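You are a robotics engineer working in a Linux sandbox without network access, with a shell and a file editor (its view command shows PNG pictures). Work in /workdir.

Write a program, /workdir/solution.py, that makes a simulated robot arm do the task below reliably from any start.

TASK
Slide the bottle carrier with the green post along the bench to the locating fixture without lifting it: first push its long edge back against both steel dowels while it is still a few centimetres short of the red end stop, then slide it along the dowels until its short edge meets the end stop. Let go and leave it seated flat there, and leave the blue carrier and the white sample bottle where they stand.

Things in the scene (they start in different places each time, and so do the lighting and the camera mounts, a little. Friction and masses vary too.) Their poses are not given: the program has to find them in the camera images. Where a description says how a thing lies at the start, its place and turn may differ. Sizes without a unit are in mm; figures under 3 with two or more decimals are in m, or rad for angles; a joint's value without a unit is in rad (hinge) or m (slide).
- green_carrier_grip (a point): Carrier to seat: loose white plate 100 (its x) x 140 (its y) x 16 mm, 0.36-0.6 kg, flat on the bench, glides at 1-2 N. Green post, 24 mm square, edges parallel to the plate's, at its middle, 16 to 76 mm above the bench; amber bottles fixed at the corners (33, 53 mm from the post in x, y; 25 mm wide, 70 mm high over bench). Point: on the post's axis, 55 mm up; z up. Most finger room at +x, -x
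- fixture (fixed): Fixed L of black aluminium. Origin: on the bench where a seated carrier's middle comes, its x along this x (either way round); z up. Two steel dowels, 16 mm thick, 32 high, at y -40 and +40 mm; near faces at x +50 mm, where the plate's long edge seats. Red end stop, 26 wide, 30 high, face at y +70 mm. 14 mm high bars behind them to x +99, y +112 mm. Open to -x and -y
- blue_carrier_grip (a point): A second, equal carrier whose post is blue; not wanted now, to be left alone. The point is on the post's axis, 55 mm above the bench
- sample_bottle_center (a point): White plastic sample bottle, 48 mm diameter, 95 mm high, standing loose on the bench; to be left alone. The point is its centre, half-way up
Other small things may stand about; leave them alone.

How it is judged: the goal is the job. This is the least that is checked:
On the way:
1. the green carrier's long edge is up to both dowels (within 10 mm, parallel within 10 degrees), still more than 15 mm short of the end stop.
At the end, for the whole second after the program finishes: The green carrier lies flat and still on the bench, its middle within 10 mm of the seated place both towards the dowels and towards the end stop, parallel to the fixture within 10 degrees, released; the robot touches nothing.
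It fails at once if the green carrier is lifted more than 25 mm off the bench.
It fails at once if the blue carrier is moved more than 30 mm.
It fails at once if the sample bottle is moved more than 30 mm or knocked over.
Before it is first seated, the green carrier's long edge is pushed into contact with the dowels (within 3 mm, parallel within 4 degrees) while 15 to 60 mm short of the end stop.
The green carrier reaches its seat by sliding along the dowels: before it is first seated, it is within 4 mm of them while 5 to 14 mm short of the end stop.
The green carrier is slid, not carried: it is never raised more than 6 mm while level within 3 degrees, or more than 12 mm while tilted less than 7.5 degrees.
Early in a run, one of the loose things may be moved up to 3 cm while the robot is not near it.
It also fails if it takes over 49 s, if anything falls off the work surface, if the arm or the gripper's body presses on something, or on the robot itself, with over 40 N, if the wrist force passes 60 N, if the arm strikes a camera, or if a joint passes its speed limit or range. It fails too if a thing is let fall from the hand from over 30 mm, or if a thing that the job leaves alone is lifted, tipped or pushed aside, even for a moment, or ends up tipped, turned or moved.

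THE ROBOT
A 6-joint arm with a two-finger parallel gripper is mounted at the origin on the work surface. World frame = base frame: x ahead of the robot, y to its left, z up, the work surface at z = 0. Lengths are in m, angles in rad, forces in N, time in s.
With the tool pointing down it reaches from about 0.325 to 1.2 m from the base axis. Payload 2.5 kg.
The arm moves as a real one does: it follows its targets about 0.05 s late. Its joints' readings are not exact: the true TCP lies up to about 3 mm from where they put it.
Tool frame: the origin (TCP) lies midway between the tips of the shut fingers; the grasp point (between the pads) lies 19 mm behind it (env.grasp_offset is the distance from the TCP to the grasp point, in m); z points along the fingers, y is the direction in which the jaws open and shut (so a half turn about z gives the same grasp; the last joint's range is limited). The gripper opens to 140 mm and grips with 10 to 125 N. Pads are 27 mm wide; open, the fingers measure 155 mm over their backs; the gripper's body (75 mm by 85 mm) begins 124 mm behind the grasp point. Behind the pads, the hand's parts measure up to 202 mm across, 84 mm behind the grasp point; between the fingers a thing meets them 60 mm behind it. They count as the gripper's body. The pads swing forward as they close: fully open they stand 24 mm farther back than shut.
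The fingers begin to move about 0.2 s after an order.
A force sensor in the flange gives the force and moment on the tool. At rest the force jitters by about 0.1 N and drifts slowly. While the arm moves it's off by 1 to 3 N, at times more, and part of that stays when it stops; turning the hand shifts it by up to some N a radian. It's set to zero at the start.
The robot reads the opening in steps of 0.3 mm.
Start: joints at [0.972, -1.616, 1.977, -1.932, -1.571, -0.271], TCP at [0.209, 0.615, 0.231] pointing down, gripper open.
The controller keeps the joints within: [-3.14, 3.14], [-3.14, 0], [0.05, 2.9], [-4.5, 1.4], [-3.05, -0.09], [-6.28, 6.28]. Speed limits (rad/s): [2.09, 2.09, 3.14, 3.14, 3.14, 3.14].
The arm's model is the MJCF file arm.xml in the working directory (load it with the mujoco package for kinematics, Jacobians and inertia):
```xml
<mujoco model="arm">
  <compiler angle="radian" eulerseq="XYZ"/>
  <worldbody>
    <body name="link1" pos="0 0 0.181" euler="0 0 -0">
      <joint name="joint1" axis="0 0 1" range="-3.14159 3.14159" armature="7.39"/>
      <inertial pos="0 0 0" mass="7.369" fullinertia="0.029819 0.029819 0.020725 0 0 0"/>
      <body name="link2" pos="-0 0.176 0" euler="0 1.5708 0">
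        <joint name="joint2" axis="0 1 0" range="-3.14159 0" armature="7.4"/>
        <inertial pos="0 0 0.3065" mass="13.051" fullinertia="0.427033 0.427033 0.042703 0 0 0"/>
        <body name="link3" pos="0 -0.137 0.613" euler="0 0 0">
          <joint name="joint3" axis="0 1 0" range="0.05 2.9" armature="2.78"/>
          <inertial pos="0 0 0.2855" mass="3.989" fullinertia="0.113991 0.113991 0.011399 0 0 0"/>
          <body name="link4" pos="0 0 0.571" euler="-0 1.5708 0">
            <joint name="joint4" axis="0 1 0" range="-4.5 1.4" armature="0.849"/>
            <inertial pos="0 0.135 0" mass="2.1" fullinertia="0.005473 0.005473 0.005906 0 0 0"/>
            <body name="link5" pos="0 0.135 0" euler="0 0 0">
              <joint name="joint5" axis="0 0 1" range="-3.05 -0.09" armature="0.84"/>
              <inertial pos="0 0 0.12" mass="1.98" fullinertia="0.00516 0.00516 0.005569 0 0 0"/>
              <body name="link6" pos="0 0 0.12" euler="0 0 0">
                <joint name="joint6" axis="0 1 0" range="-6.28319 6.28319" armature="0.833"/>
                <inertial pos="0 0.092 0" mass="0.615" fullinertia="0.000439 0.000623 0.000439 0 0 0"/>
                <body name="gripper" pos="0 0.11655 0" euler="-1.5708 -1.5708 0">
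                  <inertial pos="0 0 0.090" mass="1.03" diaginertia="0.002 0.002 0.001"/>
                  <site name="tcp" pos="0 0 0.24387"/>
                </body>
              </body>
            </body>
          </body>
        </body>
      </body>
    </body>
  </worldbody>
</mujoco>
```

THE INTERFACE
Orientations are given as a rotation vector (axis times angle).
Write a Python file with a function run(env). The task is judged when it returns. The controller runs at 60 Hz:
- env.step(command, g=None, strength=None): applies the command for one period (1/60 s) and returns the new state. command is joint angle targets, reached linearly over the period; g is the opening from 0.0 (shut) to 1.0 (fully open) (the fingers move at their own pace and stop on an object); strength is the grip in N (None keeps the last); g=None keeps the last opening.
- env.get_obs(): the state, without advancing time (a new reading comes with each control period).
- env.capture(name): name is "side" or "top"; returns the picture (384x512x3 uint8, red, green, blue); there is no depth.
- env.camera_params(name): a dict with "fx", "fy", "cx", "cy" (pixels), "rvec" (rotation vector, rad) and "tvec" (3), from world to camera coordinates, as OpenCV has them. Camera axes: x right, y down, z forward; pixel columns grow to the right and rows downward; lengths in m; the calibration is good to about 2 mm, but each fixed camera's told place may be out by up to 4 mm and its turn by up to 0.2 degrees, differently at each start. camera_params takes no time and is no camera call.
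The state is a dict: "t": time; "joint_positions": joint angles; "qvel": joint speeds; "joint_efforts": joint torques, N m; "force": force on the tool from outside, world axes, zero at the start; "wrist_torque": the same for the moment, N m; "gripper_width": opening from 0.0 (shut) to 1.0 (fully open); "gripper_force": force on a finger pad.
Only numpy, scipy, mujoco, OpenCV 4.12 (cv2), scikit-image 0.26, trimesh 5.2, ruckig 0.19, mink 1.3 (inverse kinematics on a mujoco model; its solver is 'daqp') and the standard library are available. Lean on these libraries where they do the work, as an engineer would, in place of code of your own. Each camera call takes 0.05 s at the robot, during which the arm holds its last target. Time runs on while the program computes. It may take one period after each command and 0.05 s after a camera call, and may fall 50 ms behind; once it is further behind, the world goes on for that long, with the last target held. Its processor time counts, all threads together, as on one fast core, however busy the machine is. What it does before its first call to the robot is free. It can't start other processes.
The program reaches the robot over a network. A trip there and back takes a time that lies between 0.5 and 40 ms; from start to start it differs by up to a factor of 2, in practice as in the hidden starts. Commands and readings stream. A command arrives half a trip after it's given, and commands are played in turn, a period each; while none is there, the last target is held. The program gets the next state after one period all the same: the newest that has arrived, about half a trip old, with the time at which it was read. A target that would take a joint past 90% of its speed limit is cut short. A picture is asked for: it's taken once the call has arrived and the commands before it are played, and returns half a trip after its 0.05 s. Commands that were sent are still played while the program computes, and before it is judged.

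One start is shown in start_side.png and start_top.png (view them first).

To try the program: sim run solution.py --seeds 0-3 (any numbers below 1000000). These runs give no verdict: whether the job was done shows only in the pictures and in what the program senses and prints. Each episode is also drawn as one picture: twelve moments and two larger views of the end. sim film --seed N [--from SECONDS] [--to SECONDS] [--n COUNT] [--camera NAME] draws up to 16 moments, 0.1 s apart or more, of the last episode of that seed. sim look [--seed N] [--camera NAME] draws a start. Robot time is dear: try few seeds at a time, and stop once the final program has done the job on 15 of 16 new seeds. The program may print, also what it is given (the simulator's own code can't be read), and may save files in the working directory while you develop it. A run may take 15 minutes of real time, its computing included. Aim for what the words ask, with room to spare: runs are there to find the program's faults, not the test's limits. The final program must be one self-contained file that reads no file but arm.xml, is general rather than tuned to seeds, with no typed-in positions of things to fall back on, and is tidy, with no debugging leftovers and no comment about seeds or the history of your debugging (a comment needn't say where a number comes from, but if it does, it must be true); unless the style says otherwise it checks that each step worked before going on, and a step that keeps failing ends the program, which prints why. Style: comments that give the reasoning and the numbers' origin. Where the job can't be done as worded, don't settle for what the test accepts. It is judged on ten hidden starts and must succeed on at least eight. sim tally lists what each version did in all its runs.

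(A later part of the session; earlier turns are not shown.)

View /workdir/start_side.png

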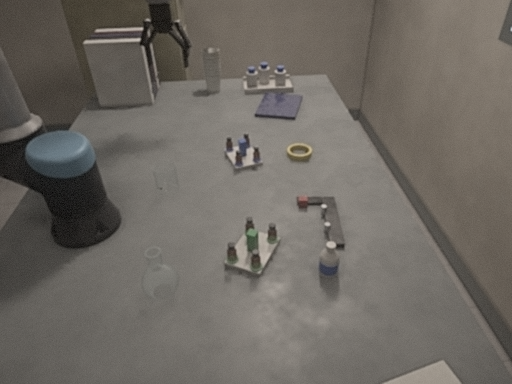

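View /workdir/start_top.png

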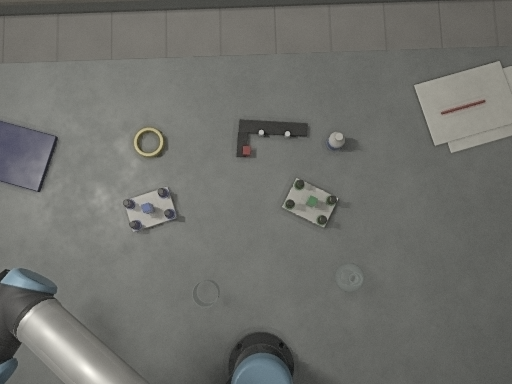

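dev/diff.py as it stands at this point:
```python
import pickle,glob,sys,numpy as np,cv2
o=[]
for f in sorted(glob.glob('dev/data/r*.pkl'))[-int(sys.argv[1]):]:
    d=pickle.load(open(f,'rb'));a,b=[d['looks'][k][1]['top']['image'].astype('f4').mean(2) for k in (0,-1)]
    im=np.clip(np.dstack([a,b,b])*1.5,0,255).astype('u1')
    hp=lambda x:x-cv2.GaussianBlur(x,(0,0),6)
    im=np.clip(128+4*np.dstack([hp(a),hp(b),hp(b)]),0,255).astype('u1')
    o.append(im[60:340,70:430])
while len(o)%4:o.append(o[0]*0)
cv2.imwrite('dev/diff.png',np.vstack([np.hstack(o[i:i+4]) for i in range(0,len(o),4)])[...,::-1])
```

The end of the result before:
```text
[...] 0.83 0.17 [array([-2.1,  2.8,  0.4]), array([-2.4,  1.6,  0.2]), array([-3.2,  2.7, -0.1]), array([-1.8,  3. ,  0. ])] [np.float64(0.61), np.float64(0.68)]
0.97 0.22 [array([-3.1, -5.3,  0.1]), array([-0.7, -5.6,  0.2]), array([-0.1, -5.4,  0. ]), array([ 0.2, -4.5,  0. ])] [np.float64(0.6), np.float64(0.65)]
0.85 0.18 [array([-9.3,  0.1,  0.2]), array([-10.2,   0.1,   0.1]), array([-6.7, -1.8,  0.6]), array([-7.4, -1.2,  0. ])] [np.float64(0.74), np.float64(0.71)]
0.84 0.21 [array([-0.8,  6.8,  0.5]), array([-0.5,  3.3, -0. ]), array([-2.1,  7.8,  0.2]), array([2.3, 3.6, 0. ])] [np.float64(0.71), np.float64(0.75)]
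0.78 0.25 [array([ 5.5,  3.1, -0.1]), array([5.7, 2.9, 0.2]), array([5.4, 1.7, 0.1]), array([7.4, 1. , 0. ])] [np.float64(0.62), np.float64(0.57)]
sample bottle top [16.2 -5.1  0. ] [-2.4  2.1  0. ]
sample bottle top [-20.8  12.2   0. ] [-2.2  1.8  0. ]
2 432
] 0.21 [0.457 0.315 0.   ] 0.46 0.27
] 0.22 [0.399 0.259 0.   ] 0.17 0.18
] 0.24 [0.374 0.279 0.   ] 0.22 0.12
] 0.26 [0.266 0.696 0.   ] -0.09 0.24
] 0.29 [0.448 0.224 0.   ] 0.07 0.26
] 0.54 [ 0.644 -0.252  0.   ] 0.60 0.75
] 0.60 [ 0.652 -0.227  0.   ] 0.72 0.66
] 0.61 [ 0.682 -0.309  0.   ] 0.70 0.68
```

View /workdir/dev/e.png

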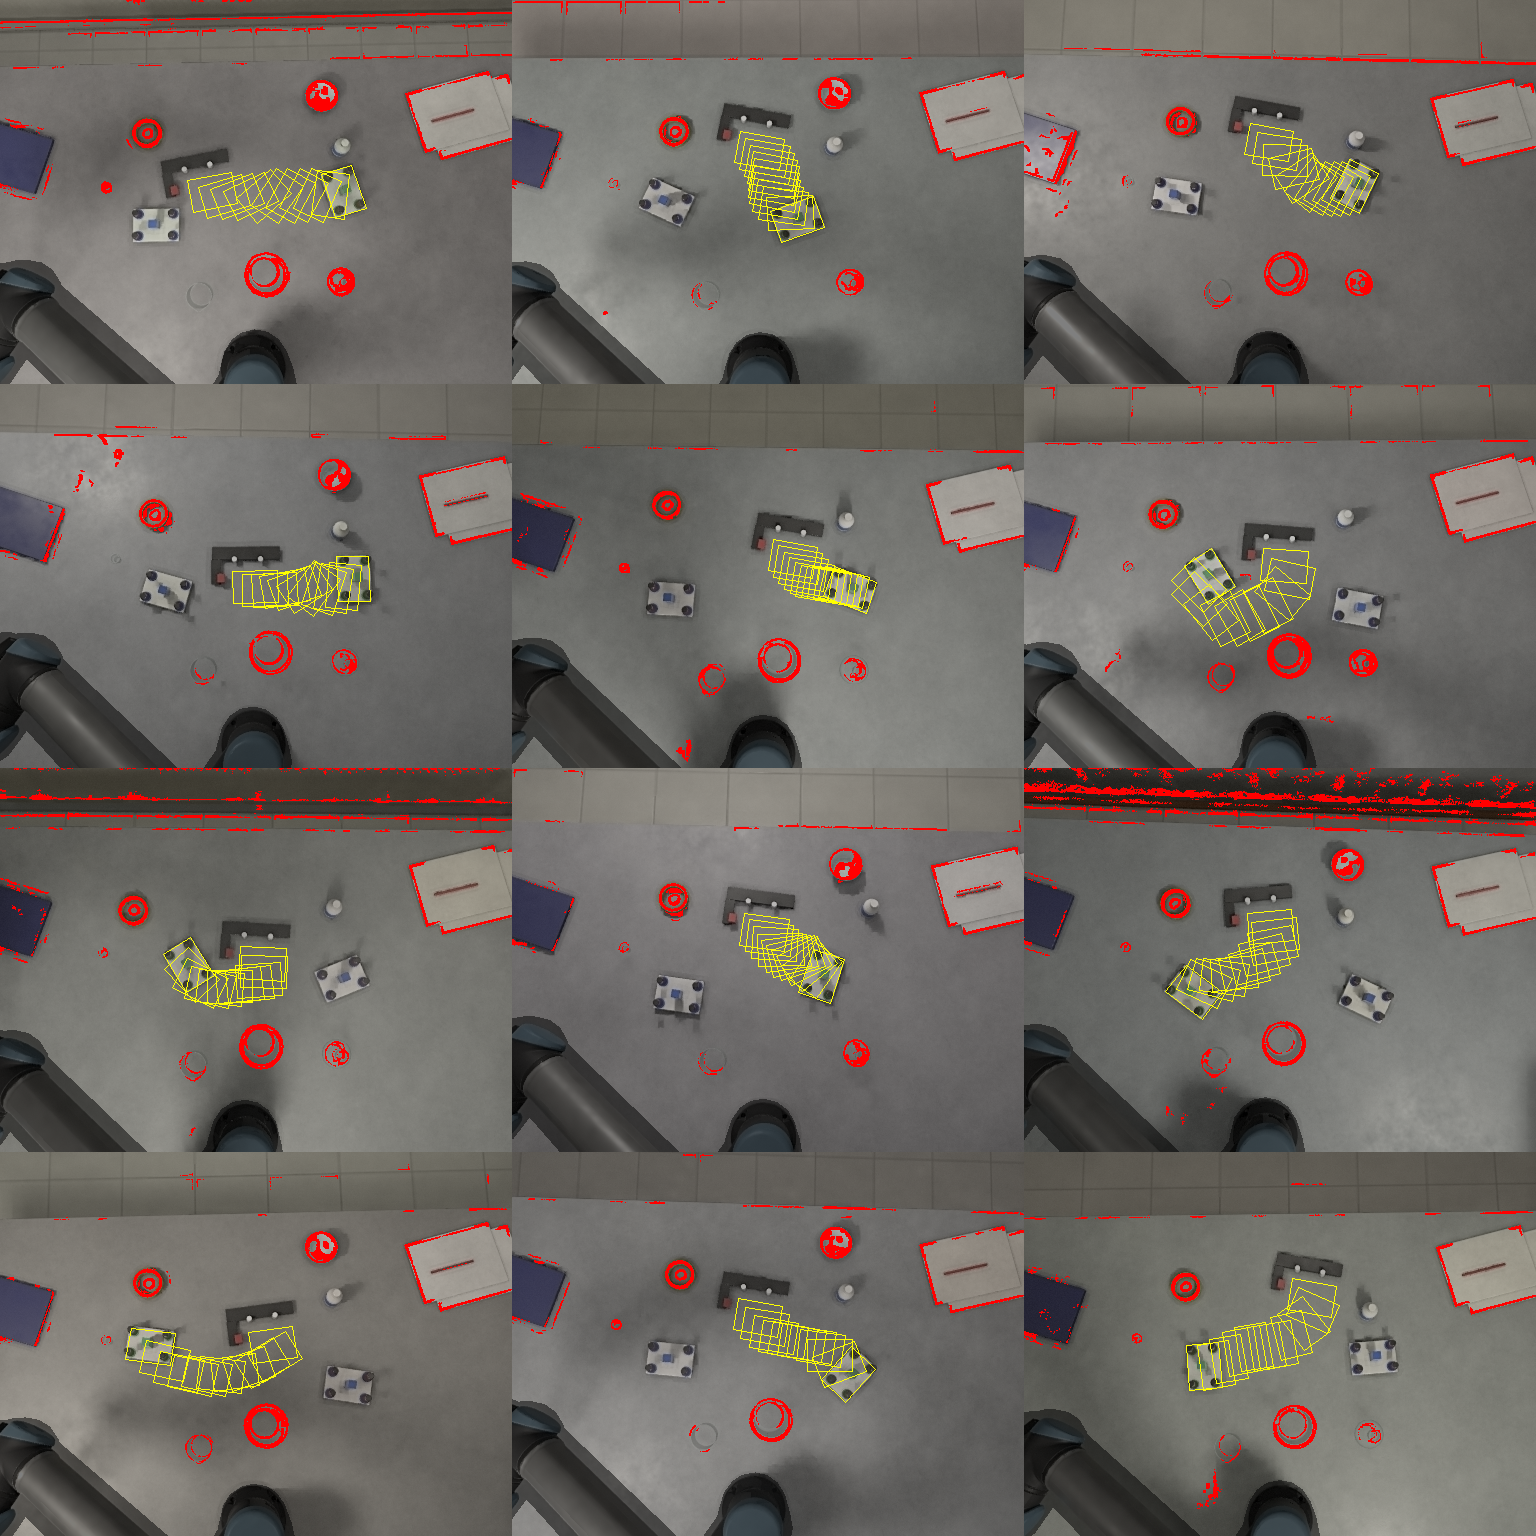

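```bash
cd /workdir; sim run dev/try.py --seeds 4-7; python3 dev/plot.py 4; python3 dev/diff.py 4
```

View /workdir/dev/plot.png

View /workdir/dev/diff.png

```text
seed 4: ran (30.22 s, 2.01 s of it while the program computed)
  peaks (forces smoothed over 0.04 s; joint_speed as a share of its limit): {'wrist_N': 15.28, 'joint_speed': 0.37}
  printed:
      update t=6.8 green carrier True [17.9  -8.66  0.03]
       staging seen [-27.38 -26.03   0.57] vis [0.0, 0.7]
       push_to_dowels [  0.74 -23.92  -0.75] [6.47 1.16]
       slide_to_stop [ 1.01 -1.85 -0.78] [ 8.07 10.1 ]
       travel along dowels 22.1
    Seated: seen +0.6, -1.2 mm and -0.4 deg from the seat.
      done t=24.1 grip_p@6.3 slide_@10.6 plan_s@11.1 line_u@14.1 push_t@15.3 slide_@18.7 ease_o@21.5 releas@22.1
      clear view top [-1.25  0.43 -0.3 ] [array([-0.09, -0.21]), array([-0.4 ,  0.17])]
      clear view side [ 0.61 -1.08 -0.3 ] [array([-0.3 ,  1.42]), array([-0.44,  0.13])]
seed 5: ran (30.59 s, 1.42 s of it while the program computed)
  peaks (forces smoothed over 0.04 s; joint_speed as a share of its limit): {'wrist_N': 15.09, 'joint_speed': 0.37}
  printed:
       staging seen [-25.55 -23.     0.65] vis [0.0, 0.69]
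       push_to_dowels [  0.2  -24.02  -0.73] [6.2 1.3]
       slide_to_stop [ 0.55 -0.85 -0.74] [7.91 9.67]
       travel along dowels 23.2
    Seated: seen -0.2, -0.4 mm and -0.0 deg from the seat.
      done t=24.9 grip_p@5.0 slide_@8.8 plan_s@9.2 line_u@15.1 push_t@16.1 slide_@19.4 ease_o@22.4 releas@22.9
      clear view top [-0.64  0.41 -0.13] [array([0.05, 0.  ]), array([0.02, 0.05])]
      clear view side [-0.27 -0.35 -0.08] [array([0.01, 0.02]), array([0.04, 0.04])]
seed 6: ran (30.47 s, 1.85 s of it while the program computed)
  peaks (forces smoothed over 0.04 s; joint_speed as a share of its limit): {'wrist_N': 16.07, 'joint_speed': 0.38}
  printed:
      update t=5.8 green carrier True [23.33 -2.61 -0.16]
       staging seen [-24.45 -23.41   0.31] vis [0.0, 0.68]
       push_to_dowels [  0.22 -23.92  -0.52] [6.48 1.26]
       slide_to_stop [ 0.56 -1.23 -0.54] [ 8.08 10.57]
       travel along dowels 22.7
    Seated: seen +0.1, -1.0 mm and -0.3 deg from the seat.
      done t=24.6 grip_p@5.2 slide_@9.7 plan_s@10.1 line_u@14.7 push_t@15.7 slide_@19.0 ease_o@21.9 releas@22.5
      clear view top [-0.6   0.1   0.36] [array([ 0.03, -0.08]), array([ 0.18, -0.11])]
      clear view side [ 0.04 -0.95 -0.23] [array([-0.04, -0.05]), array([-0.02, -0.07])]
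seed 7: ran (30.38 s, 1.7 s of it while the program computed)
  peaks (forces smoothed over 0.04 s; joint_speed as a share of its limit): {'wrist_N': 15.3, 'joint_speed': 0.39}
  printed:
      update t=6.5 green carrier True [-13.93  -7.71   0.11]
       staging seen [-26.92 -24.14   0.32] vis [0.0, 0.68]
       push_to_dowels [  0.76 -24.03  -0.28] [6.7  0.93]
       slide_to_stop [ 0.94 -1.05 -0.31] [ 7.88 10.32]
       travel along dowels 23.0
    Seated: seen -0.0, -1.1 mm and +0.2 deg from the seat.
      done t=24.5 grip_p@6.0 slide_@10.3 plan_s@10.8 line_u@14.3 push_t@15.5 slide_@18.9 ease_o@21.8 releas@22.4
      clear view top [ 0.76 -0.11  0.23] [array([ 0.01, -0.09]), array([0.08, 0.05])]
      clear view side [-0.05 -1.13  0.17] [array([-0.01, -0.15]), array([0.06, 0.08])]
seed 4 drawn, picture: /workdir/pics/film_18_4.png
seed 5 drawn, picture: /workdir/pics/film_18_5.png
seed 6 drawn, picture: /workdir/pics/film_18_6.png
seed 7 drawn, picture: /workdir/pics/film_18_7.png
4 run
```

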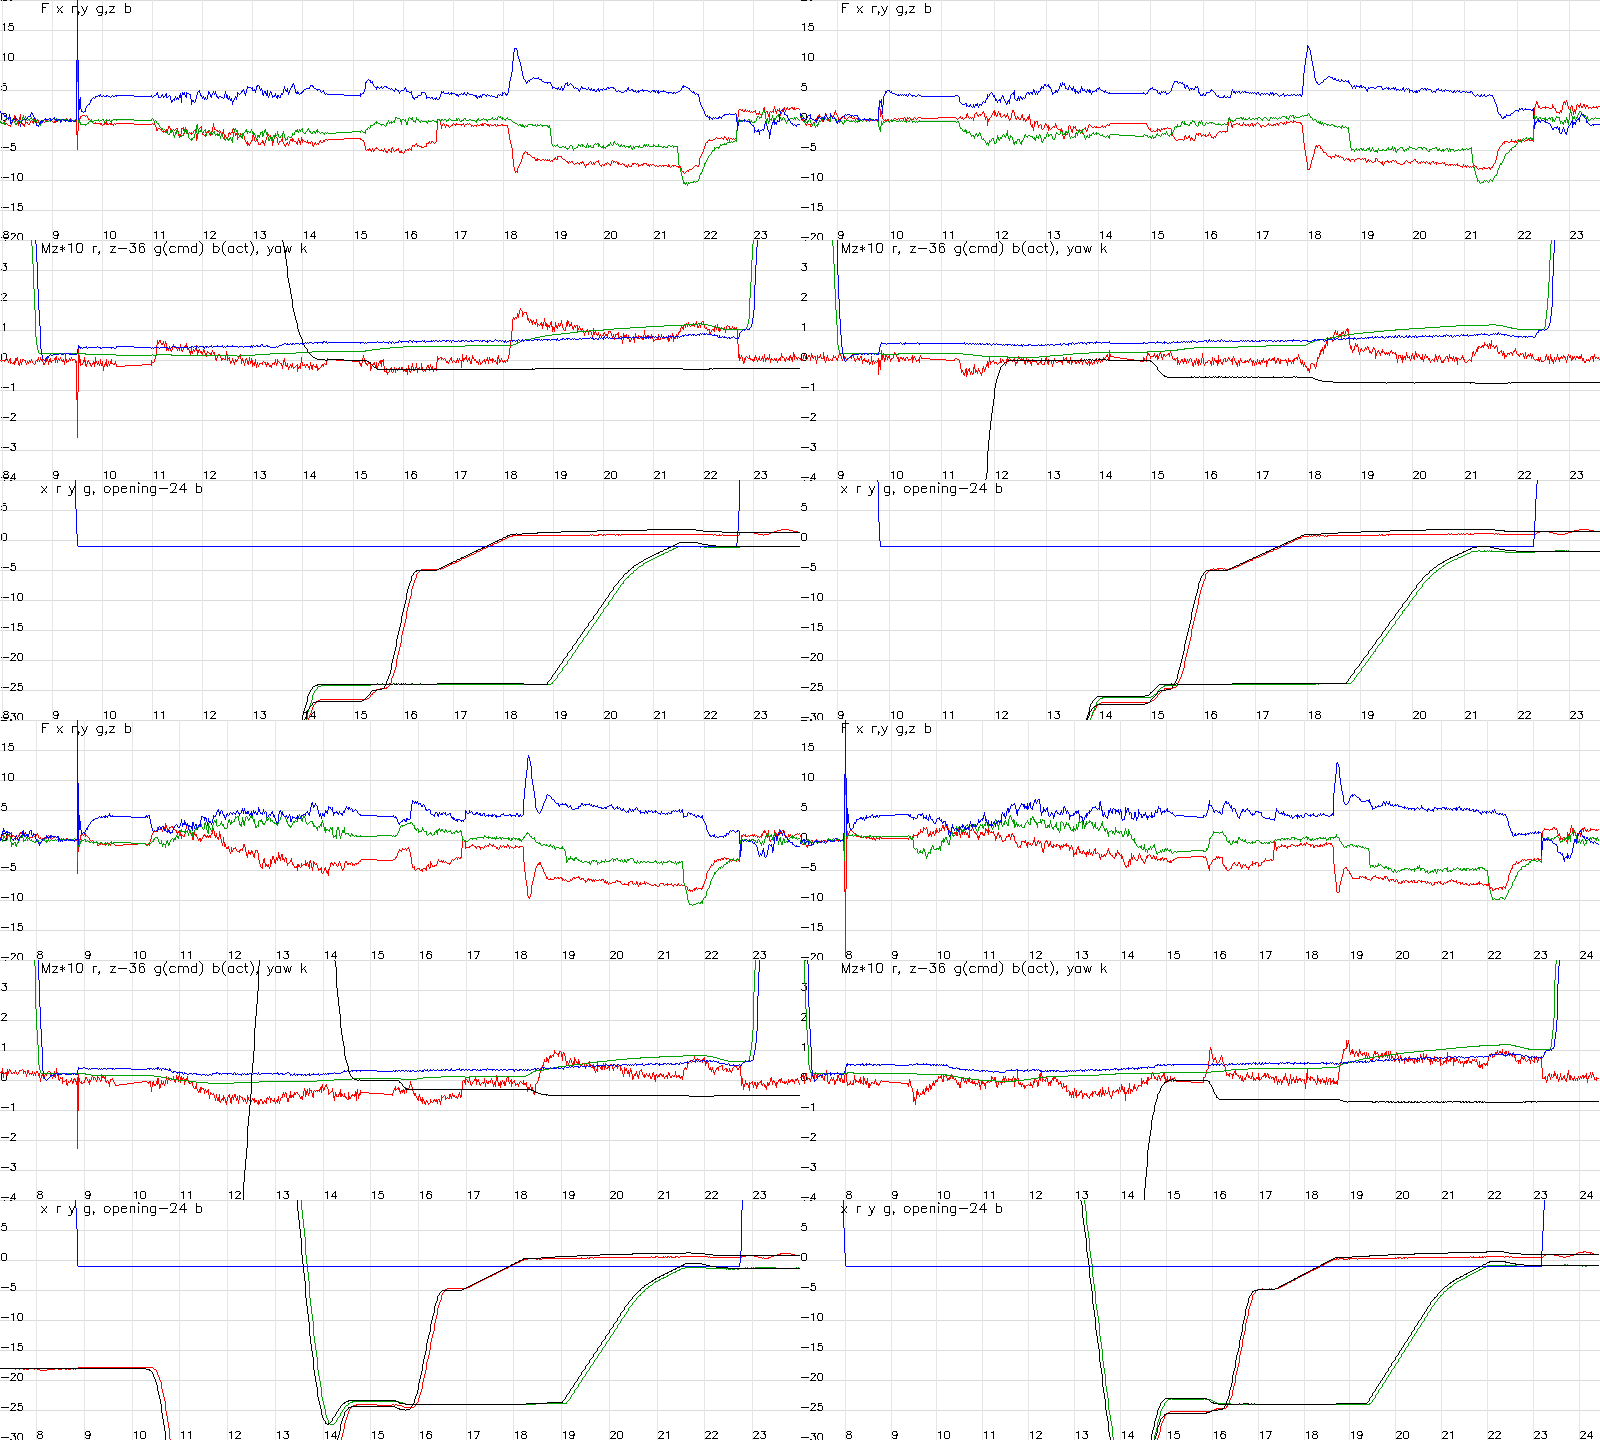

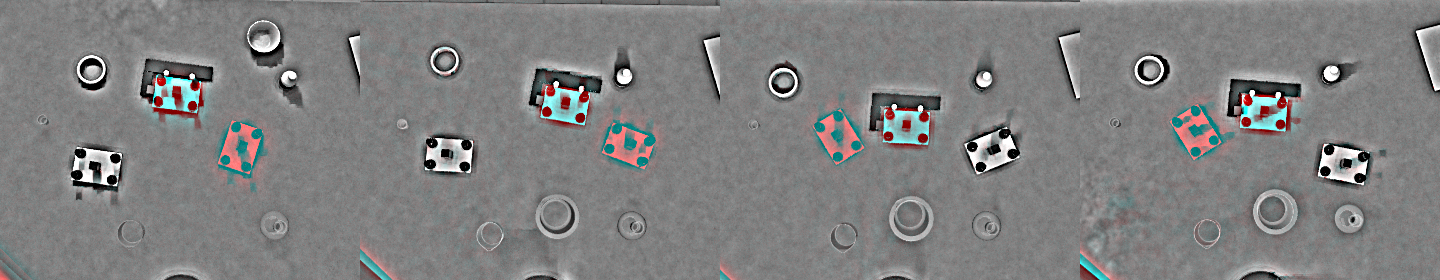

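```bash
cd /workdir; cat > dev/t6.py <<'E'
import pickle,glob,numpy as np,cv2
np.set_printoptions(precision=1,suppress=True,linewidth=200)
o=[]
for f in sorted(glob.glob('dev/data/r*.pkl'))[-4:]:
    d=pickle.load(open(f,'rb'));L=d['L'];i=np.argmax(np.linalg.norm(L[:,9:12],axis=1))
    print(L[i-4:i+4][:,[0,9,10,11,15,16]]*[1,1,1,1,1e3,1])
    ims=[d['looks'][k][1]['top']['image'].astype('f4')[270:320,175:225] for k in (0,-1)]
    o.append(np.vstack([cv2.resize(np.clip((x-x.mean())*5+128,0,255).astype('u1'),None,fx=7,fy=7,interpolation=cv2.INTER_CUBIC) for x in ims]))
cv2.imwrite('dev/z.png',np.hstack(o)[...,::-1])
E
python3 dev/t6.py
```

View /workdir/dev/z.png

View /workdir/pics/film_18_5.png

```text
[[ 9.4 -0.3 -0.1 -0.3 39.4  0. ]
 [ 9.4 -0.2  0.1 -0.3 35.4  0. ]
 [ 9.5  0.1 -0.2 -0.2 31.3  0. ]
 [ 9.5 -0.   0.1  0.1 27.   0. ]
 [ 9.5 -3.3 13.8 26.2 23.3 23.8]
 [ 9.5  1.  -0.5  0.  22.9 39.7]
 [ 9.5 -0.3 -0.3  3.3 22.9 40.4]
 [ 9.6  0.5 -0.8  3.7 22.9 40.3]]
[[17.9 -4.2  1.5  8.5 22.9 41.2]
 [17.9 -5.2  1.6  9.7 22.9 41.3]
 [18.  -6.4  1.8 11.  22.9 41.4]
 [18.  -7.2  2.  11.8 22.9 41.5]
 [18.  -8.   2.3 12.3 22.9 41.6]
 [18.  -8.   2.4 12.3 22.9 41.6]
 [18.  -8.   2.2 12.  22.9 41.5]
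 [18.1 -7.5  1.8 11.5 22.9 41.5]]
[[ 8.8 -0.   0.3 -0.2 39.4  0. ]
 [ 8.8 -0.1  0.1  0.1 35.4  0. ]
 [ 8.8 -0.1  0.1  0.1 31.3  0. ]
 [ 8.8  0.   0.1  0.  27.   0. ]
 [ 8.9 -5.7 -3.2 26.6 23.3 23.6]
 [ 8.9  1.5  1.  -0.7 22.9 39.8]
 [ 8.9 -1.  -1.   4.1 22.9 40.9]
 [ 8.9  0.8 -0.2  2.3 22.9 40.4]]
[[  7.9   0.    0.   -0.   39.4   0. ]
 [  8.   -0.3   0.   -0.2  35.4   0. ]
 [  8.    0.1  -0.1   0.1  31.3   0. ]
 [  8.    1.7  -3.7   2.   27.3   0.3]
 [  8.  -17.7  19.8  35.8  23.3  24.3]
 [  8.    3.    0.5   0.8  22.9  40.1]
 [  8.    0.2   0.2   4.6  22.9  41. ]
 [  8.1   1.1   0.9   5.2  22.9  40.9]]
```

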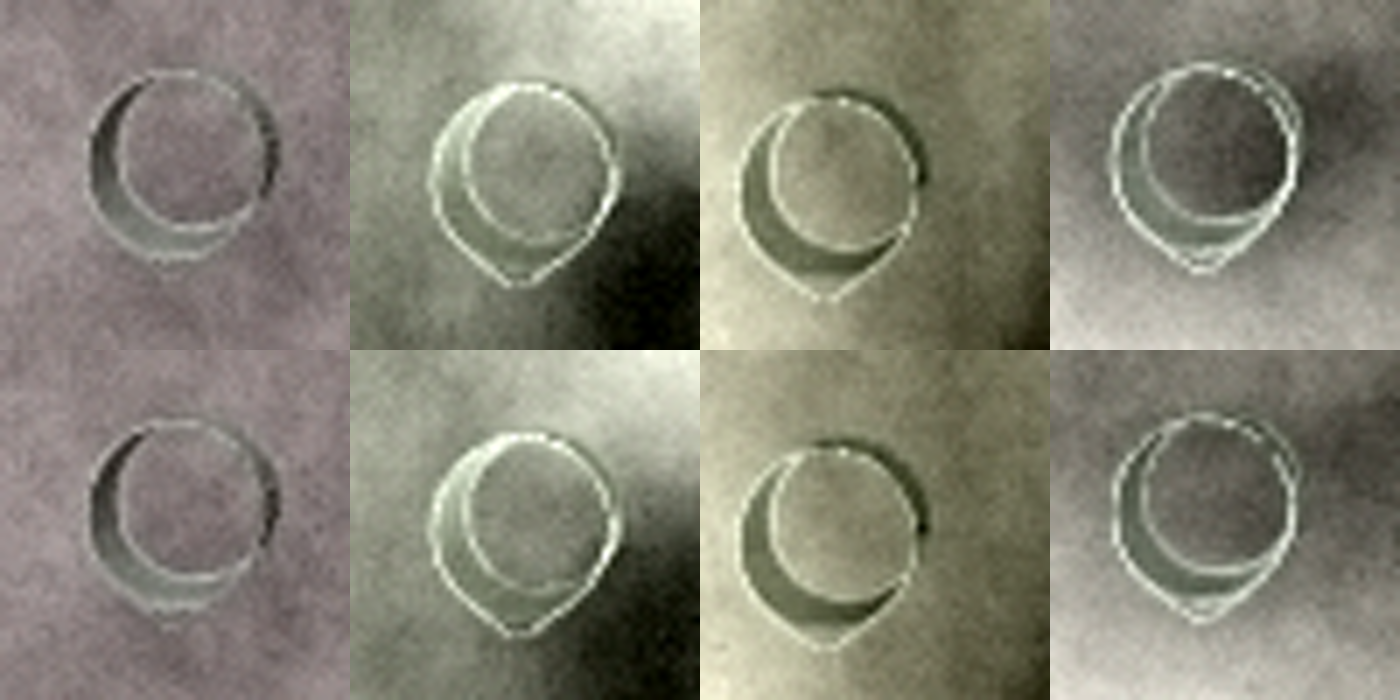

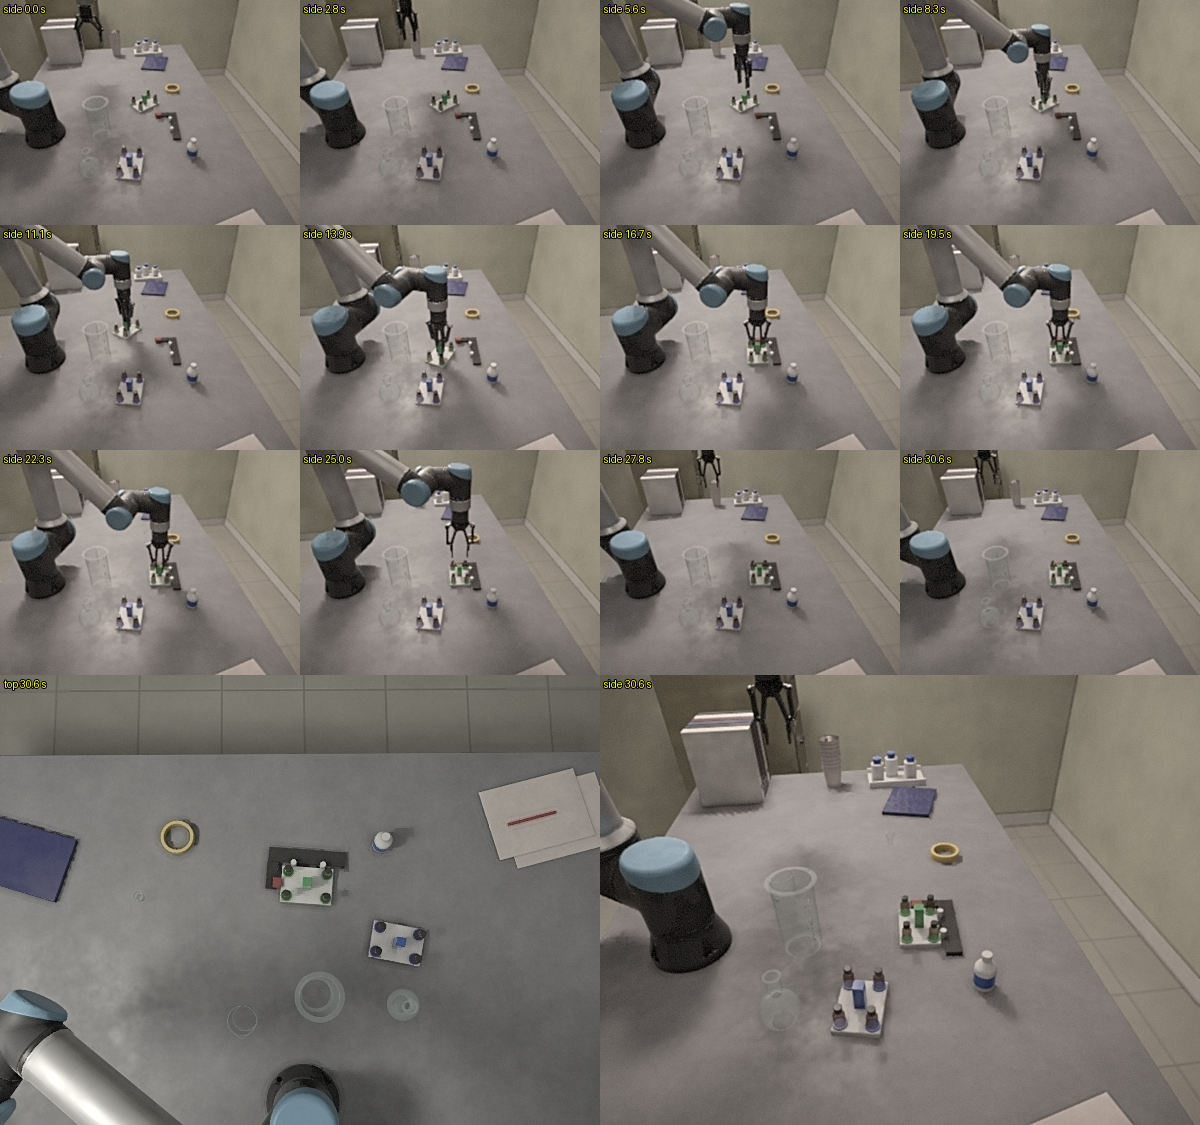

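```bash
cd /workdir; cat > dev/cl.py <<'E'
import pickle,glob,sys
exec(open('solution.py').read())
o=[]
def mk(x):
    v=View.__new__(View);v.__dict__.update(x);v.image=v.image.astype('f4');return v
for f in sorted(glob.glob('dev/data/r*.pkl'))[-int(sys.argv[1]):]:
    d=pickle.load(open(f,'rb'));path=d['path'];lo,hi=np.array([0,-.7]),np.array([1.,.7])
    if path is None: continue
    pose=lambda n:np.mean(list(d['seen'][n].values()),0)
    r={n:DistanceMap(lo,hi,[to_world(pose(n),p.outline) for p in MODELS[n] if p.z0==0]) for n in MODELS if 'green' not in n}
    c=DistanceMap(lo,hi,points=d['clutter'])
    m=lambda D,b:round(1e3*min(D.clearance(p[:2],p[2],rim(b)) for p in path))
    print({n:m(D,PLATE) for n,D in r.items()},'clutter plate',m(c,PLATE),'hand',m(c,HAND))
    v=mk(d['looks'][0][1]['top']);im=cv2.resize(v.image.astype('u1'),None,fx=2,fy=2)
    for p in list(path[::20])+[path[-1]]: cv2.polylines(im,[(2*v.project(np.c_[to_world(p,PLATE),np.zeros(4)])).round().astype('i4')],True,(255,255,0))
    for p in (2*v.project(np.c_[d['clutter'],d['clutter'][:,0]*0])).round().astype(int): im[p[1]:p[1]+2,p[0]:p[0]+2]=(255,0,0)
    o.append(im[180:640,240:760])
while len(o)%4:o.append(o[0]*0)
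cv2.imwrite('dev/e.png',np.vstack([np.hstack(o[i:i+4]) for i in range(0,len(o),4)])[...,::-1])
E
python3 dev/cl.py 4
```

View /workdir/dev/e.png

```text
{'fixture': 23, 'blue carrier': 156, 'sample bottle': 152} clutter plate 107 hand 115
{'fixture': 23, 'blue carrier': 235, 'sample bottle': 86} clutter plate 143 hand 109
{'fixture': 18, 'blue carrier': 80, 'sample bottle': 158} clutter plate 64 hand 41
{'fixture': 24, 'blue carrier': 67, 'sample bottle': 121} clutter plate 21 hand 6
```

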